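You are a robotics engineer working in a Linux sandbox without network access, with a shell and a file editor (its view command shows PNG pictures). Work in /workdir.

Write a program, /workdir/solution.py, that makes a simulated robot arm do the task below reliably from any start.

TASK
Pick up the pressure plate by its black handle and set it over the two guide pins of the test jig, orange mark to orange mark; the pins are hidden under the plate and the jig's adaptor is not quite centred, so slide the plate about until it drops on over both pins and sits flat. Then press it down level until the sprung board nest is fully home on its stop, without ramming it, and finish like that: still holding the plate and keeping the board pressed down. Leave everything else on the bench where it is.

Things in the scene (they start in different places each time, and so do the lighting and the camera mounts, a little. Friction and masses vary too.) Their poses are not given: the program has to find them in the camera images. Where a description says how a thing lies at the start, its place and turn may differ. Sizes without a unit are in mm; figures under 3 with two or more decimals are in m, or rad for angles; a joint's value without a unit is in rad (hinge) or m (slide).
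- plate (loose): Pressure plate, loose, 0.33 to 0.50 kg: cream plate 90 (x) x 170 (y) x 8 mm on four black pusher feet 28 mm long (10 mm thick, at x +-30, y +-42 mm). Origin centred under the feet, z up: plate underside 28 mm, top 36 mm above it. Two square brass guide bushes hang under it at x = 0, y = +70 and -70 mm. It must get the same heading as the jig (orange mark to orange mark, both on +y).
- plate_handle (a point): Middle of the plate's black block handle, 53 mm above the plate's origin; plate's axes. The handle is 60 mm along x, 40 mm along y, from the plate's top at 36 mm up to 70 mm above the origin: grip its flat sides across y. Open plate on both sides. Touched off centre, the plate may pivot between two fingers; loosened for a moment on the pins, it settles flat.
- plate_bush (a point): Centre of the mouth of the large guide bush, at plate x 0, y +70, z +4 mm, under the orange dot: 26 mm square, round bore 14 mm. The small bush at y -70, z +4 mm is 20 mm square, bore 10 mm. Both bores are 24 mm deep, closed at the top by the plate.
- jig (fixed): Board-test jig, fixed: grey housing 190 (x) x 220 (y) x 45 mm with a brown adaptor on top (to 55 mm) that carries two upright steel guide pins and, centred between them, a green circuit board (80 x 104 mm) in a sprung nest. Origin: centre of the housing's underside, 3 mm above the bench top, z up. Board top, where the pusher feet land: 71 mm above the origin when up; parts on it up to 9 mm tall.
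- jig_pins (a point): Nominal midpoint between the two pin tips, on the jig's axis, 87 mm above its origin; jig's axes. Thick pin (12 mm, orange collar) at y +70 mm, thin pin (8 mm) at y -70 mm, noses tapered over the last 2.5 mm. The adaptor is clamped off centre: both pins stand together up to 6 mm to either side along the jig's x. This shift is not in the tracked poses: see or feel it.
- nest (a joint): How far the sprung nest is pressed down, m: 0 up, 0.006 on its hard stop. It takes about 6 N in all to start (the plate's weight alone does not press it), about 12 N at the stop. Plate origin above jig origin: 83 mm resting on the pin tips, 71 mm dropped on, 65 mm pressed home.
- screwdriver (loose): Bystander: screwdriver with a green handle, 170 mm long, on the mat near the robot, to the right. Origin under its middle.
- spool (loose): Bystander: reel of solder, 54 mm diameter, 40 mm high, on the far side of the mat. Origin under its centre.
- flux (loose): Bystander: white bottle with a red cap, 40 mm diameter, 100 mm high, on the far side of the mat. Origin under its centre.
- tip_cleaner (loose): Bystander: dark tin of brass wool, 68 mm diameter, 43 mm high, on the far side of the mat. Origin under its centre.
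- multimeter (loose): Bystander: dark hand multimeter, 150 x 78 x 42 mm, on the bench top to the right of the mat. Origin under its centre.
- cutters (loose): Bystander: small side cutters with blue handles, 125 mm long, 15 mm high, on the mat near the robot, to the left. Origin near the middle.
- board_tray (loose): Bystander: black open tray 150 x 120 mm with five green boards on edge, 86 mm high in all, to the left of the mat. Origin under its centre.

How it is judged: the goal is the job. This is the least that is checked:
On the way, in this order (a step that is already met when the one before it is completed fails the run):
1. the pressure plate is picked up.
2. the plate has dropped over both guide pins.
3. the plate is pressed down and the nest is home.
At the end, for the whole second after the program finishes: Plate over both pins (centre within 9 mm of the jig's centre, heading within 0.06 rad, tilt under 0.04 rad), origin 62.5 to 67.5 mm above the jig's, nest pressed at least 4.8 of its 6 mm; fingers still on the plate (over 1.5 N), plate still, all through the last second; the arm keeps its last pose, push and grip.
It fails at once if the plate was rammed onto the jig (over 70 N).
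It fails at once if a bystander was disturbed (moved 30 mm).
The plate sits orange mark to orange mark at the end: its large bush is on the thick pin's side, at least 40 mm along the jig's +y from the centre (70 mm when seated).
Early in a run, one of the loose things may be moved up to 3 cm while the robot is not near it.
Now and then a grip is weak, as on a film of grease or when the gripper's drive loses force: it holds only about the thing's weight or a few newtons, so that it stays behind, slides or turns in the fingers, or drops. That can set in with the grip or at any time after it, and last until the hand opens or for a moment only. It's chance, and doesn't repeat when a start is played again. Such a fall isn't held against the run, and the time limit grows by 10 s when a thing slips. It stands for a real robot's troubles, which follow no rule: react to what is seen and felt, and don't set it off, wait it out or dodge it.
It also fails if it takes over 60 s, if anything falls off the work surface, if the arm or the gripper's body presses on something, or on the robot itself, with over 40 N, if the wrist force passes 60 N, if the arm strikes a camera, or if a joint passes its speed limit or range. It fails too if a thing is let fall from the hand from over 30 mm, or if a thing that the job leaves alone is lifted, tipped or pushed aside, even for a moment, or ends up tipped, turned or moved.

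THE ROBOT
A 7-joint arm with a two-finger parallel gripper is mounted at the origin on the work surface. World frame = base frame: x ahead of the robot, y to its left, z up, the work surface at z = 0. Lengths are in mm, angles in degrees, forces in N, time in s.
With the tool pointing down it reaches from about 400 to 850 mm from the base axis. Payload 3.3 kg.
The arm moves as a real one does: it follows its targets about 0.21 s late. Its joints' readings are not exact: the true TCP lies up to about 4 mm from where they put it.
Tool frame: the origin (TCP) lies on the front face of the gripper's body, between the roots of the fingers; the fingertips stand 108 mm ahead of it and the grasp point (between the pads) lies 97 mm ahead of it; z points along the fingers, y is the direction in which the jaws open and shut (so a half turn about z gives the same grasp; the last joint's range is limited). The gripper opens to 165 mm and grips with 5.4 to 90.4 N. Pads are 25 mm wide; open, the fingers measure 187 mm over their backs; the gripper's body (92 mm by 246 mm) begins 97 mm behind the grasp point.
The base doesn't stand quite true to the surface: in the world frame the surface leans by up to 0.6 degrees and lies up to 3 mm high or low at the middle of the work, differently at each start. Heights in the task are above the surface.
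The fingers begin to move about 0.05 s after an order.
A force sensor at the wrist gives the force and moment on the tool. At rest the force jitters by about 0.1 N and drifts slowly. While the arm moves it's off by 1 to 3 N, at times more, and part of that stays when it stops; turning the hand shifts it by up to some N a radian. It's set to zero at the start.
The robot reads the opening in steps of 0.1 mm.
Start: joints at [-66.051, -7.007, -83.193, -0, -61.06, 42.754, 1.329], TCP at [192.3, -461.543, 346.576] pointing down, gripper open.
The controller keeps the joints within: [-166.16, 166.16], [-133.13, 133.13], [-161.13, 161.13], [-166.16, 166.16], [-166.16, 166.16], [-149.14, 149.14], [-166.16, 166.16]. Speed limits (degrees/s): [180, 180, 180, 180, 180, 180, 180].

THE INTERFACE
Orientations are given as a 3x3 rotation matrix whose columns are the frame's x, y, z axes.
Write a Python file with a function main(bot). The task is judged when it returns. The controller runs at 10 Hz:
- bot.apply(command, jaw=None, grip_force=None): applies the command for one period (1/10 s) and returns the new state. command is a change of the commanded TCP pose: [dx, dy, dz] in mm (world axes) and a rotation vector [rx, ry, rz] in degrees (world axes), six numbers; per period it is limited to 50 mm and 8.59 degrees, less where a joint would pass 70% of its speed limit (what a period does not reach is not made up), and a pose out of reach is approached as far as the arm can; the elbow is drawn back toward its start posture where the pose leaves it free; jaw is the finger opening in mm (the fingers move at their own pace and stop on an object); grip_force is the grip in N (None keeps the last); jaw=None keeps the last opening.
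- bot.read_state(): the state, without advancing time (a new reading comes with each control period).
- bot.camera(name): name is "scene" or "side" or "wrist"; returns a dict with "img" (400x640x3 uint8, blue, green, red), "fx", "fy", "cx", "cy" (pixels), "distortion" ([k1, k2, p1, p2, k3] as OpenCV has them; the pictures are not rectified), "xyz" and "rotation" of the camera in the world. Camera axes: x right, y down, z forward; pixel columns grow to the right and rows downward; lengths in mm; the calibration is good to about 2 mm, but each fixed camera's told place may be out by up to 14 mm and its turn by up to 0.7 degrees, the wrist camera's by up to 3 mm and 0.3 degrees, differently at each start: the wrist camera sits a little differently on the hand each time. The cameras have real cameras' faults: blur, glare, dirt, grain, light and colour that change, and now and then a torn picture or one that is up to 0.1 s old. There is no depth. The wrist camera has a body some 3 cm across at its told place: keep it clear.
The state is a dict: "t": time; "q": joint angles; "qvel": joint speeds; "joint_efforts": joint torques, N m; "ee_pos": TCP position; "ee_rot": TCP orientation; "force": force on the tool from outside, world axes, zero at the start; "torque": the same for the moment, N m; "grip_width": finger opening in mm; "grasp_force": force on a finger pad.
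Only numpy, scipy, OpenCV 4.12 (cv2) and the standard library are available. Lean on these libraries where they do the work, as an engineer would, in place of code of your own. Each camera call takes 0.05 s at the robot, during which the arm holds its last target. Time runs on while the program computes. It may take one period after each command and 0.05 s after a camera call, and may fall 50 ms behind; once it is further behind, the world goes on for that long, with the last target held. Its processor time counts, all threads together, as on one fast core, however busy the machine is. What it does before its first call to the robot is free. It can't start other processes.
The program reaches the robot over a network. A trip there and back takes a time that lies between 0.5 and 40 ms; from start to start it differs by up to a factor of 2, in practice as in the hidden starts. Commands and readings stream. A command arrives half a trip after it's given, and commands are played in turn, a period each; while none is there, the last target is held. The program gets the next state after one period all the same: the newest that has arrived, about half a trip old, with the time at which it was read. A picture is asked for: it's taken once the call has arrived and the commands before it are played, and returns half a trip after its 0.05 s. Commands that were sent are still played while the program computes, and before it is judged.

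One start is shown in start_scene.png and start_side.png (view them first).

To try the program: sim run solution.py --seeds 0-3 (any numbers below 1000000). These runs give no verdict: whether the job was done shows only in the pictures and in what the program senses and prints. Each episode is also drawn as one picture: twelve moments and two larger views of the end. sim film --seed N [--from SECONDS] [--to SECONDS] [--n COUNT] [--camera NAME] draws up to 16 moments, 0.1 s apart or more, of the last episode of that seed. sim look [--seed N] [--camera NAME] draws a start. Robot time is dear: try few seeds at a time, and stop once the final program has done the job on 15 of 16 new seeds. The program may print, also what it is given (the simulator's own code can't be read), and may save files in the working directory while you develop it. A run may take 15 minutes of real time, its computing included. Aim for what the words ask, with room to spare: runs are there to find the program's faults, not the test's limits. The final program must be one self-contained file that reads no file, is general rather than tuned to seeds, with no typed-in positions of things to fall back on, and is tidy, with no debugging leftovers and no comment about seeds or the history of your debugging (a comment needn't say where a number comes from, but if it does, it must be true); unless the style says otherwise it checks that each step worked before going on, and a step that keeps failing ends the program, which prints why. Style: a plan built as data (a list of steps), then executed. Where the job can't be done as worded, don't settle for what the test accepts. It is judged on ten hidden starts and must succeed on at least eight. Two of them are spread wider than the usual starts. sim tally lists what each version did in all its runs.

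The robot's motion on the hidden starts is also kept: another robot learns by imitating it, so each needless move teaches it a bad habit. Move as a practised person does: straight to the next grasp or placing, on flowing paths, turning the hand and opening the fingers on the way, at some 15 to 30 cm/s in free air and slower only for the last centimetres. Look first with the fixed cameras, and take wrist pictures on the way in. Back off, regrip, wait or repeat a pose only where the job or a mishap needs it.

View /workdir/start_scene.png

View /workdir/start_side.png

```bash
cd /workdir; ls -la; sim --help; sim run --help; sim look --help; sim film --help; nproc; python3 -V
```

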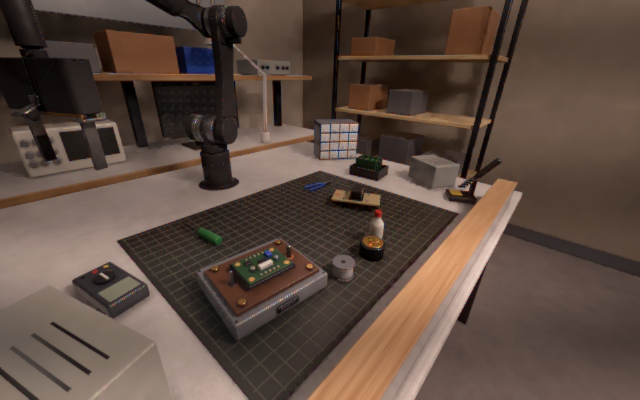

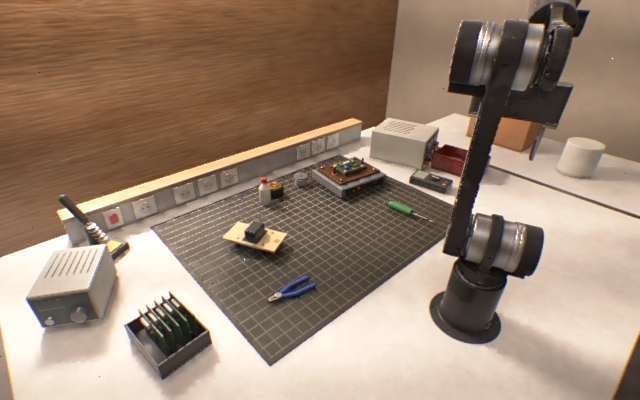

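```text
total 660
drwxr-xr-x  3 agent agent   4096 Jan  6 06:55 .
drwxr-xr-x 23 root  root    4096 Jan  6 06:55 ..
drwxr-xr-x  2 agent agent   4096 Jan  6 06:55 pics
-rw-r--r--  1 agent agent 302994 Jan  1  1970 start_scene.png
-rw-r--r--  1 agent agent 356472 Jan  1  1970 start_side.png
usage: sim [-h] {run,look,film,tally} ...

positional arguments:
  {run,look,film,tally}

options:
  -h, --help            show this help message and exit
usage: sim run [-h] [--seeds SEEDS] [--film] program

positional arguments:
  program

options:
  -h, --help     show this help message and exit
  --seeds SEEDS
  --film
usage: sim look [-h] [--seed SEED] [--camera CAMERA]

options:
  -h, --help       show this help message and exit
  --seed SEED
  --camera CAMERA
usage: sim film [-h] [--seed SEED] [--from START] [--to STOP] [--n N]
                [--camera CAMERA]

options:
  -h, --help       show this help message and exit
  --seed SEED
  --from START
  --to STOP
  --n N
  --camera CAMERA
4
Python 3.13.15
```

```bash
cd /workdir; for s in 0 1 2; do sim look --seed $s; done; sim look --seed 0 --camera wrist; ls -la pics; sim tally
```

```text
picture: /workdir/pics/look_1.png
picture: /workdir/pics/look_2.png
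picture: /workdir/pics/look_3.png
picture: /workdir/pics/look_4.png
total 1376
drwxr-xr-x 2 agent agent   4096 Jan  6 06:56 .
drwxr-xr-x 3 agent agent   4096 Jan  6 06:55 ..
-rw-r--r-- 1 agent agent 495949 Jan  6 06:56 look_1.png
-rw-r--r-- 1 agent agent 336683 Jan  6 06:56 look_2.png
-rw-r--r-- 1 agent agent 336158 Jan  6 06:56 look_3.png
-rw-r--r-- 1 agent agent 219569 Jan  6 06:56 look_4.png
no runs yet
```

View /workdir/pics/look_1.png

View /workdir/pics/look_2.png

View /workdir/pics/look_3.png

View /workdir/pics/look_4.png

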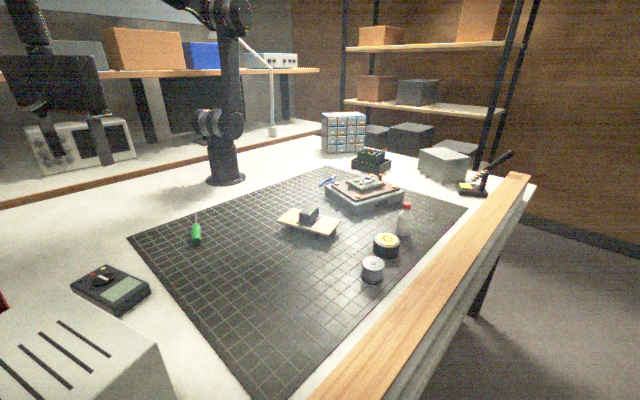

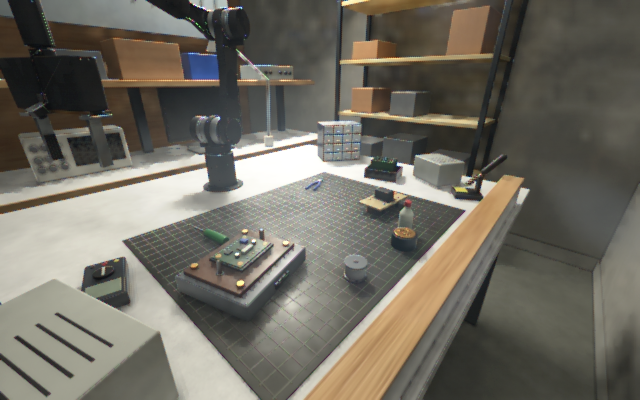

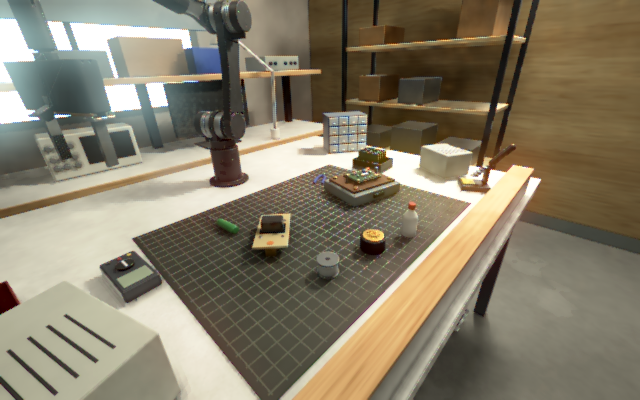

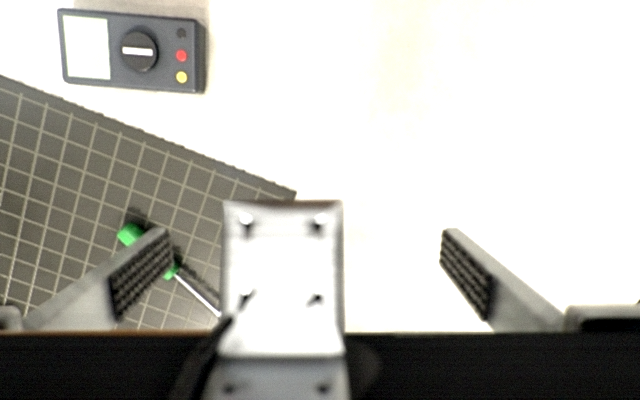

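```bash
cd /workdir; mkdir -p data; cat > probe0.py <<'E'
import pickle, numpy as np, os, time
def main(bot):
    s=bot.read_state()
    d={n:bot.camera(n) for n in("scene","side","wrist")}
    d['state']=s
    np.set_printoptions(precision=3,suppress=True)
    k=len([f for f in os.listdir('data') if f.startswith('start')])
    pickle.dump(d,open('data/start_%d.pkl'%int(abs(d['scene']['xyz'][0])*1000),'wb'))
    print(s)
    for n in("scene","side","wrist"): print(n,{a:b for a,b in d[n].items() if a!='img'})
    R=np.array(s['ee_rot']); print(R.T@(np.array(d['wrist']['xyz'])-s['ee_pos']), R.T@d['wrist']['rotation'])
E
time sim run probe0.py --seeds 0-1; ls data pics
```

```text
seed 0: ran (1.52 s)
  peaks (forces smoothed over 0.04 s; joint_speed as a share of its limit): {'wrist_N': 0.01, 'joint_speed': 0.0}
  printed:
    {'t': 0.0, 'q': array([-65.951,  -6.884, -83.196,   0.002, -61.14 ,  42.8  ,   1.333]), 'qvel': array([-0.122, -0.043, -0.065, -0.014,  0.1  ,  0.275,  0.02 ]), 'joint_efforts': array([  0.111, -22.249,  30.899,  -1.655,   2.523,   0.025,   0.013]), 'ee_pos': array([ 192.912, -460.744,  345.353]), 'ee_rot': array([[-0.386,  0.922, -0.002],
           [ 0.922,  0.386,  0.004],
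           [ 0.004, -0.   , -1.   ]]), 'force': array([0., 0., 0.]), 'torque': array([-0.003, -0.002, -0.004]), 'grasp_force': 0.0, 'grip_width': 165.25500000000002}
    scene {'fx': 276.8148148148148, 'fy': 276.8148148148148, 'cx': 319.5, 'cy': 199.5, 'distortion': array([ 0.001, -0.   ,  0.   ,  0.   ,  0.   ]), 'xyz': array([1056.887, -554.293,  460.153]), 'rotation': array([[ 0.736,  0.295, -0.609],
           [ 0.677, -0.312,  0.667],
           [ 0.007, -0.903, -0.429]])}
    side {'fx': 363.55, 'fy': 362.60833333333335, 'cx': 311.6666666666667, 'cy': 201.525, 'distortion': array([-0.051,  0.054, -0.   ,  0.001, -0.017]), 'xyz': array([-179.184,  680.777,  671.299]), 'rotation': array([[-0.674, -0.395,  0.624],
           [-0.739,  0.346, -0.578],
           [ 0.012, -0.851, -0.525]])}
    wrist {'fx': 360.3333333333333, 'fy': 360.1666666666667, 'cx': 320.3333333333333, 'cy': 199.83333333333334, 'distortion': array([-0.028,  0.018,  0.   ,  0.   ,  0.   ]), 'xyz': array([ 215.092, -540.939,  446.087]), 'rotation': array([[-0.922, -0.374, -0.098],
           [-0.386,  0.892,  0.234],
           [-0.   ,  0.254, -0.967]])}
    [ -82.097  -10.516 -101.094] [[ 0.     0.968  0.25 ]
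     [-1.    -0.     0.   ]
     [ 0.    -0.25   0.968]]
seed 1: ran (1.52 s)
  peaks (forces smoothed over 0.04 s; joint_speed as a share of its limit): {'wrist_N': 0.07, 'joint_speed': 0.0}
  printed:
    {'t': 0.0, 'q': array([-66.046,  -6.883, -83.335,   0.002, -61.139,  42.67 ,   1.366]), 'qvel': array([-0.098,  0.032,  0.088,  0.101,  0.071,  0.108,  0.052]), 'joint_efforts': array([  1.926, -22.337,  26.588,  -1.572,   2.518,   0.053,   0.012]), 'ee_pos': array([ 192.139, -461.048,  344.02 ]), 'ee_rot': array([[-0.384,  0.923, -0.002],
           [ 0.923,  0.384,  0.004],
           [ 0.005, -0.   , -1.   ]]), 'force': array([0., 0., 0.]), 'torque': array([ 0.004, -0.009,  0.003]), 'grasp_force': 0.0, 'grip_width': 165.25500000000002}
    scene {'fx': 276.8148148148148, 'fy': 276.8148148148148, 'cx': 319.5, 'cy': 199.5, 'distortion': array([ 0.001, -0.   ,  0.   ,  0.   ,  0.   ]), 'xyz': array([1066.469, -570.574,  410.527]), 'rotation': array([[ 0.746,  0.263, -0.611],
           [ 0.666, -0.288,  0.688],
           [ 0.005, -0.921, -0.39 ]])}
    side {'fx': 363.55, 'fy': 362.60833333333335, 'cx': 311.6666666666667, 'cy': 201.525, 'distortion': array([-0.051,  0.054, -0.   ,  0.001, -0.017]), 'xyz': array([-173.853,  698.374,  685.583]), 'rotation': array([[-0.694, -0.376,  0.614],
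           [-0.72 ,  0.374, -0.585],
           [-0.01 , -0.848, -0.53 ]])}
    wrist {'fx': 360.3333333333333, 'fy': 360.1666666666667, 'cx': 320.3333333333333, 'cy': 199.83333333333334, 'distortion': array([-0.028,  0.018,  0.   ,  0.   ,  0.   ]), 'xyz': array([ 214.174, -541.336,  444.742]), 'rotation': array([[-0.923, -0.372, -0.097],
           [-0.384,  0.893,  0.234],
           [-0.   ,  0.254, -0.967]])}
    [ -82.133  -10.503 -101.097] [[ 0.     0.968  0.249]
     [-1.    -0.     0.   ]
     [ 0.    -0.249  0.968]]
2 run
data:
start_1056887.pkl
start_1066468.pkl

pics:
look_1.png
look_2.png
look_3.png
look_4.png

real	0m3.971s
user	0m0.025s
sys	0m0.011s
```

```bash
cd /workdir; rm data/*; cat > probe0.py <<'E'
import pickle, numpy as np, os, time
def main(bot):
    s=bot.read_state()
    d={n:bot.camera(n) for n in("scene","side")}
    d['state']=s
    k=int(abs(d['scene']['xyz'][0])*1000)
    pickle.dump(d,open('data/k_%d.pkl'%k,'wb'))
    print('KEY',k)
E
sim run probe0.py --seeds 0-23 > o.txt; python3 - <<'E'
import re,os
t=open('o.txt').read()
for s,k in re.findall(r'seed (\d+):.*?KEY (\d+)',t,re.S): os.rename(f'data/k_{k}.pkl',f'data/start_{s}.pkl')
E
cat > viz.py <<'E'
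import pickle,cv2,numpy as np
def topdown(c,z,x0=200,x1=950,y0=-450,y1=450,res=2.):
    X,Y=np.meshgrid(np.arange(x1,x0,-res),np.arange(y1,y0,-res),indexing='ij')
    P=np.stack([X,Y,np.full_like(X,z)],-1).reshape(-1,3)
    pc=(P-c['xyz'])@c['rotation']
    K=np.array([[c['fx'],0,c['cx']],[0,c['fy'],c['cy']],[0,0,1]])
    uv=cv2.projectPoints(pc,np.zeros(3),np.zeros(3),K,c['distortion'])[0].reshape(*X.shape,2).astype('f4')
    return cv2.remap(c['img'],uv,None,cv2.INTER_CUBIC)
if __name__=='__main__':
  for g in range(2):
    ims=[]
    for s in range(g*12,g*12+12):
        d=pickle.load(open(f'data/start_{s}.pkl','rb'))
        im=np.hstack([topdown(d[n],45,300,850,-380,380,2.4) for n in('scene','side')])
        cv2.putText(im,str(s),(5,20),0,.7,(0,0,255),2);ims.append(im)
    cv2.imwrite(f'pics/td{g}.png',np.vstack([np.hstack(ims[i:i+3]) for i in range(0,12,3)]))
E
python3 viz.py
```

View /workdir/pics/td0.png

View /workdir/pics/td1.png

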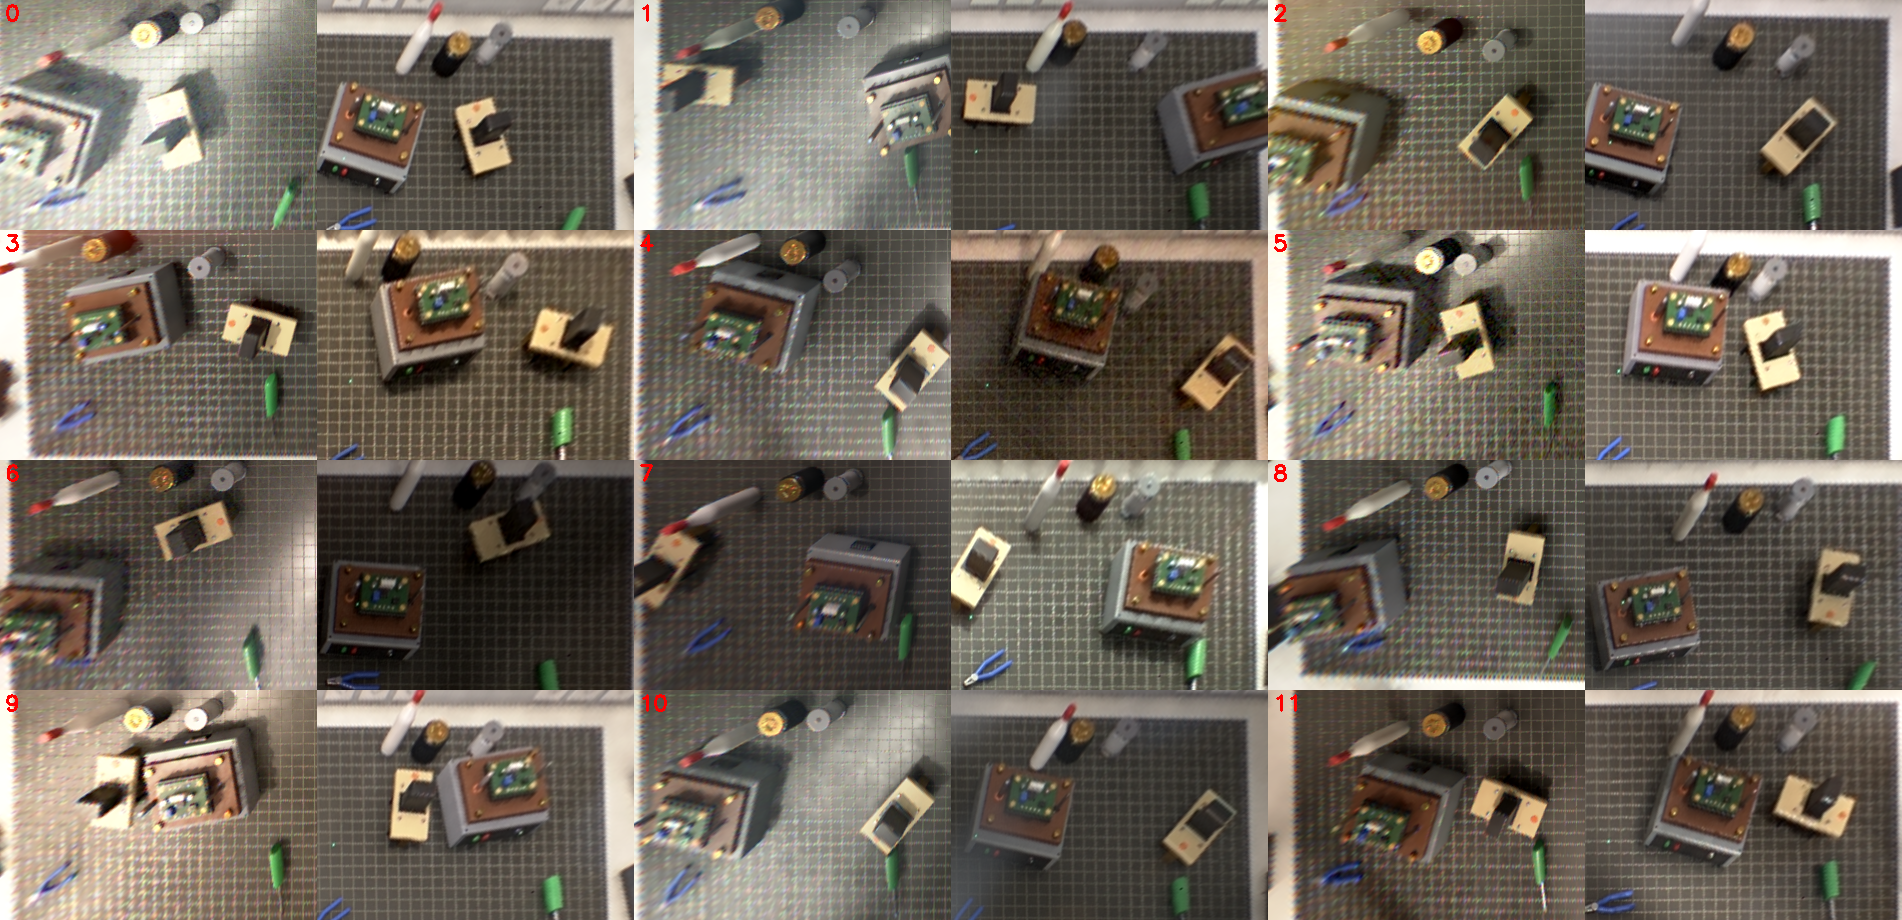

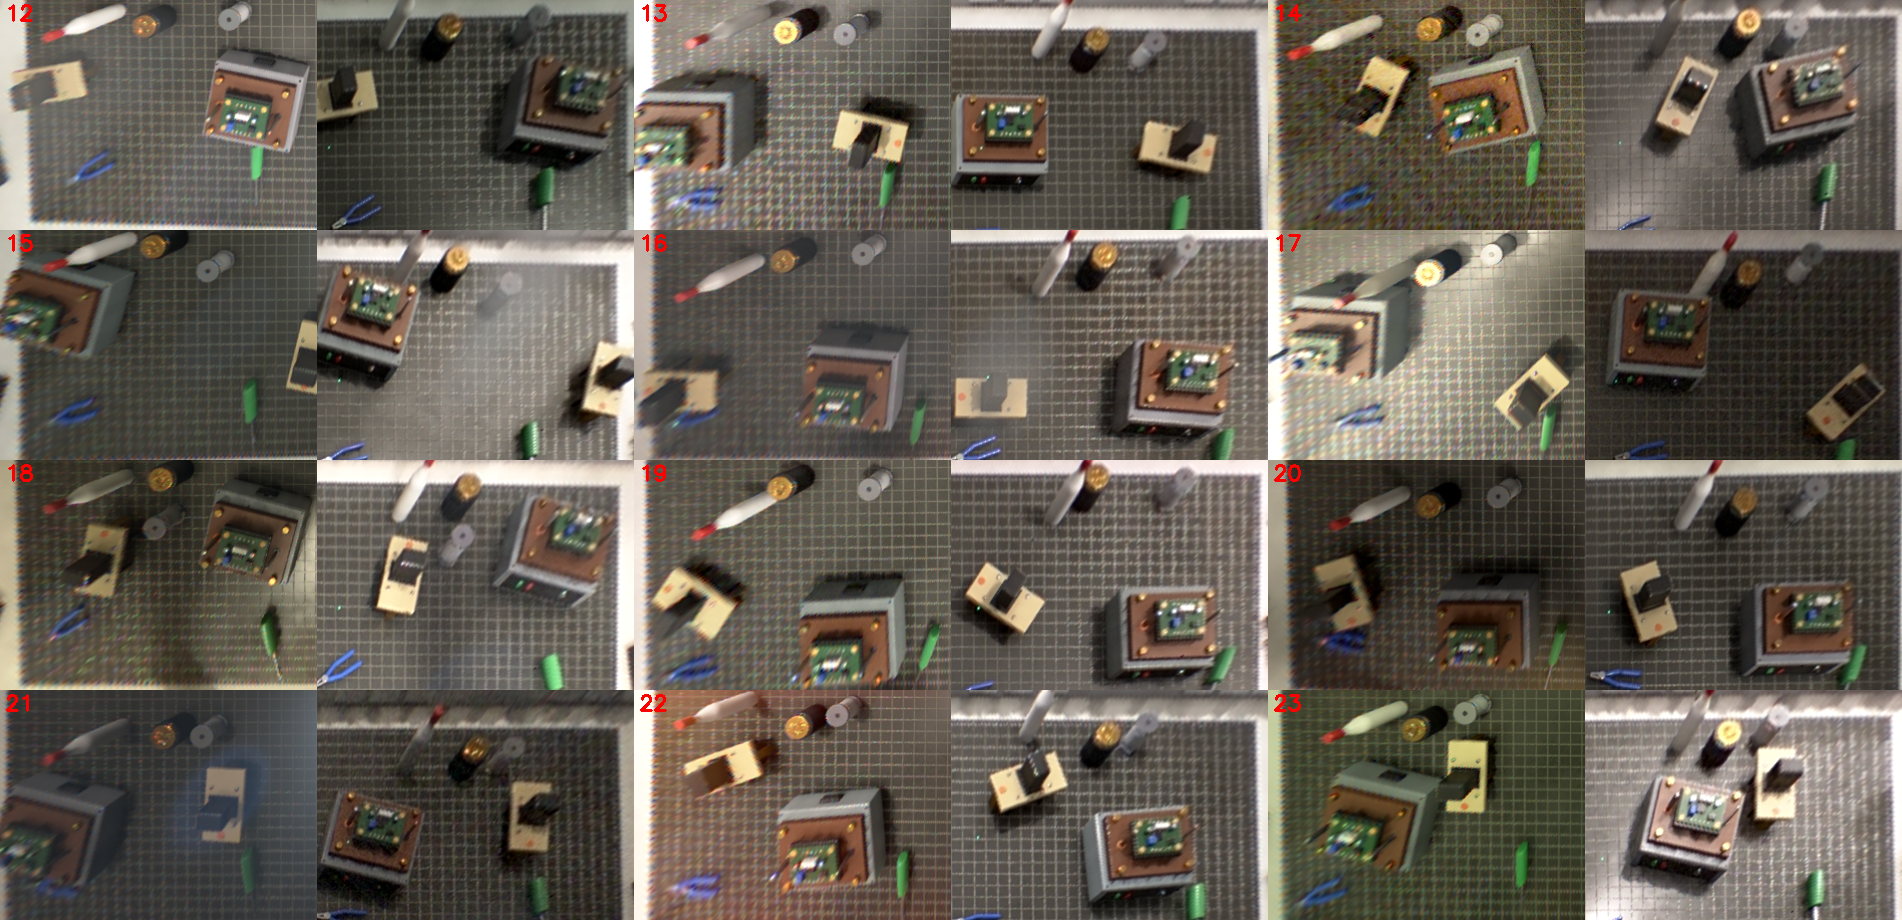

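```bash
cd /workdir; cat > coarse.py <<'E'
import pickle,cv2,numpy as np,time
cv2.setNumThreads(1)
def project(c,P):
    pc=(np.asarray(P,float)-c['xyz'])@c['rotation']
    x,y=pc[...,0]/pc[...,2],pc[...,1]/pc[...,2]
    k1,k2,p1,p2,k3=c['distortion']; r2=np.minimum(x*x+y*y,2.)
    g=1+r2*(k1+r2*(k2+r2*k3))
    return np.stack([c['fx']*(x*g+2*p1*x*y+p2*(r2+2*x*x))+c['cx'],c['fy']*(y*g+p1*(r2+2*y*y)+2*p2*x*y)+c['cy']],-1)
RES=5.
XS=np.arange(220,950,RES);YS=np.arange(-560,560,RES)
def plan_view(c,z):
    X,Y=np.meshgrid(XS,YS,indexing='ij')
    uv=project(c,np.stack([X,Y,np.full_like(X,z)],-1)).astype('f4')
    return np.log(cv2.remap(cv2.GaussianBlur(c['img'],(0,0),.7),uv,None,cv2.INTER_LINEAR,borderMode=cv2.BORDER_REPLICATE).astype('f4')+20)
def rect(hx,hy,a,off=(0,0),n=28):
    g=np.arange(-n,n+1)*RES
    X,Y=np.meshgrid(g-off[0],g-off[1],indexing='ij')
    u=X*np.cos(a)+Y*np.sin(a);v=-X*np.sin(a)+Y*np.cos(a)
    return (np.clip((hx-abs(u))/RES+.5,0,1)*np.clip((hy-abs(v))/RES+.5,0,1)).astype('f4')
def contrast(f,A,B):
    fl=lambda im,k:cv2.filter2D(im,-1,k/k.sum())
    ma,mb=fl(f,A),fl(f,B)
    var=fl(f*f,A/A.sum()+B/B.sum())-(ma*ma+mb*mb)/2
    return (ma-mb)/np.sqrt(np.maximum(var,0)+.03**2)
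def find(cams,kind):
    fs=[]
    for c in cams:
        z=39 if kind=='p' else 58
        L=plan_view(c,z);b,g,r=cv2.split(L)
        ray=np.array([550,0])-c['xyz'][:2]; sh=ray/(c['xyz'][2]-z)
        fs.append((r+g-b if kind=='p' else r-g,sh))
    best=[]
    for a in np.radians(np.arange(-90,90,10)):
        S=0
        for f,sh in fs:
            if kind=='p':
                h=np.maximum(rect(30,20,a),np.maximum(rect(30,20,a,sh*17),rect(30,20,a,sh*34)))
                A=rect(45,85,a)*(1-h);B=np.maximum(rect(62,102,a)-rect(48,88,a),h)
            else:
                h=rect(40,52,a,sh*16)
                A=rect(72,90,a)*(1-np.maximum(h,rect(45,57,a)));B=np.maximum(rect(92,110,a)-rect(77,95,a),h)
            s=contrast(f,A,B)
            S=S+cv2.dilate(s,np.ones((3,3)))
        i,j=np.unravel_index(S.argmax(),S.shape);best.append((S[i,j],XS[i],YS[j],a,S))
    m=max(best,key=lambda t:t[0]);M=np.max([b[4] for b in best],0)
    X,Y=np.meshgrid(XS,YS,indexing='ij')
    return m[:4],M[np.hypot(X-m[1],Y-m[2])>100].max()
if __name__=='__main__':
  from viz import topdown
  ims=[]
  for s in range(24):
    d=pickle.load(open(f'data/start_{s}.pkl','rb'));cams=[d['scene'],d['side']]
    t=time.process_time()
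    p,p2=find(cams,'p');j,j2=find(cams,'j')
    print(s,np.round([*p[:3],np.degrees(p[3]),p2],1),np.round([*j[:3],np.degrees(j[3]),j2],1),round(time.process_time()-t,2))
E
python3 coarse.py
```

```text
0 [  4.8 530.  -30.  -70.    2.5] [  3.9 535.  245.  -20.    1.1] 0.42
1 [  3.6 625.  255.    0.    2. ] [   2.7  585.  -300.    20.     1.7] 0.41
2 [   4.1  530.  -150.    50.     1.8] [  3.9 525.  280.  -20.    1.3] 0.4
3 [   4.6  600.  -245.   -20.     2. ] [  3.9 640.   95.   10.    1.4] 0.42
4 [   3.7  510.  -280.    50.     1.8] [  4.1 640.  105.  -20.    1.3] 0.39
5 [  4.8 570.  -80.  -70.    2.3] [  3.5 620.  150.  -10.    1.2] 0.39
6 [  5.2 685.  -85.   20.    2.3] [  3.6 490.  245.  -10.    1.5] 0.38
7 [  4.3 595.  320.   60.    1.9] [   3.8  535.  -140.   -10.     1.2] 0.41
8 [   3.6  575.  -225.    80.     2. ] [  3.1 490.  235.   10.    1.5] 0.41
9 [  3.9 590.  145.  -90.    1.9] [  3.2 615.  -60.   10.    1.2] 0.39
10 [   3.5  530.  -235.    50.     1.8] [  3.7 570.  205.  -10.    1.2] 0.4
11 [   5.   570.  -185.   -20.     2.1] [  4.3 570.   80.  -20.    1.2] 0.41
12 [  2.8 630.  320.   10.    2. ] [   4.3  600.  -225.   -10.     1.4] 0.42
13 [   5.2  510.  -180.   -10.     2. ] [  4.1 535.  255.    0.    1.4] 0.41
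14 [  4.2 620.  130.   70.    2. ] [   3.5  610.  -150.    10.     1.5] 0.42
15 [   2.4  530.  -370.    80.     1.9] [  3.6 650.  260.  -20.    1.5] 0.4
16 [  4.5 455.  280.    0.    2.4] [   3.6  475.  -150.   -10.     1.5] 0.39
17 [   3.8  445.  -255.    40.     1.9] [  3.7 590.  195.    0.    1.4] 0.39
18 [  4.6 590.  165.   80.    2.1] [   3.6  660.  -220.   -10.     1.3] 0.39
19 [  4.4 520.  245.  -30.    2. ] [   3.8  435.  -140.     0.     1.4] 0.39
20 [  5.4 520.  220.  -70.    2.3] [   4.1  450.  -145.     0.     1.3] 0.38
21 [   5.2  560.  -145.   -90.     2. ] [  4.  500.  250.  -10.    1.5] 0.38
22 [  5.  650.  185.   20.    1.9] [  4.3 475.  -85.    0.    1.5] 0.38
23 [  5.3 635.  -90.  -90.    1.9] [  3.4 530.  130.  -10.    1.2] 0.38
```

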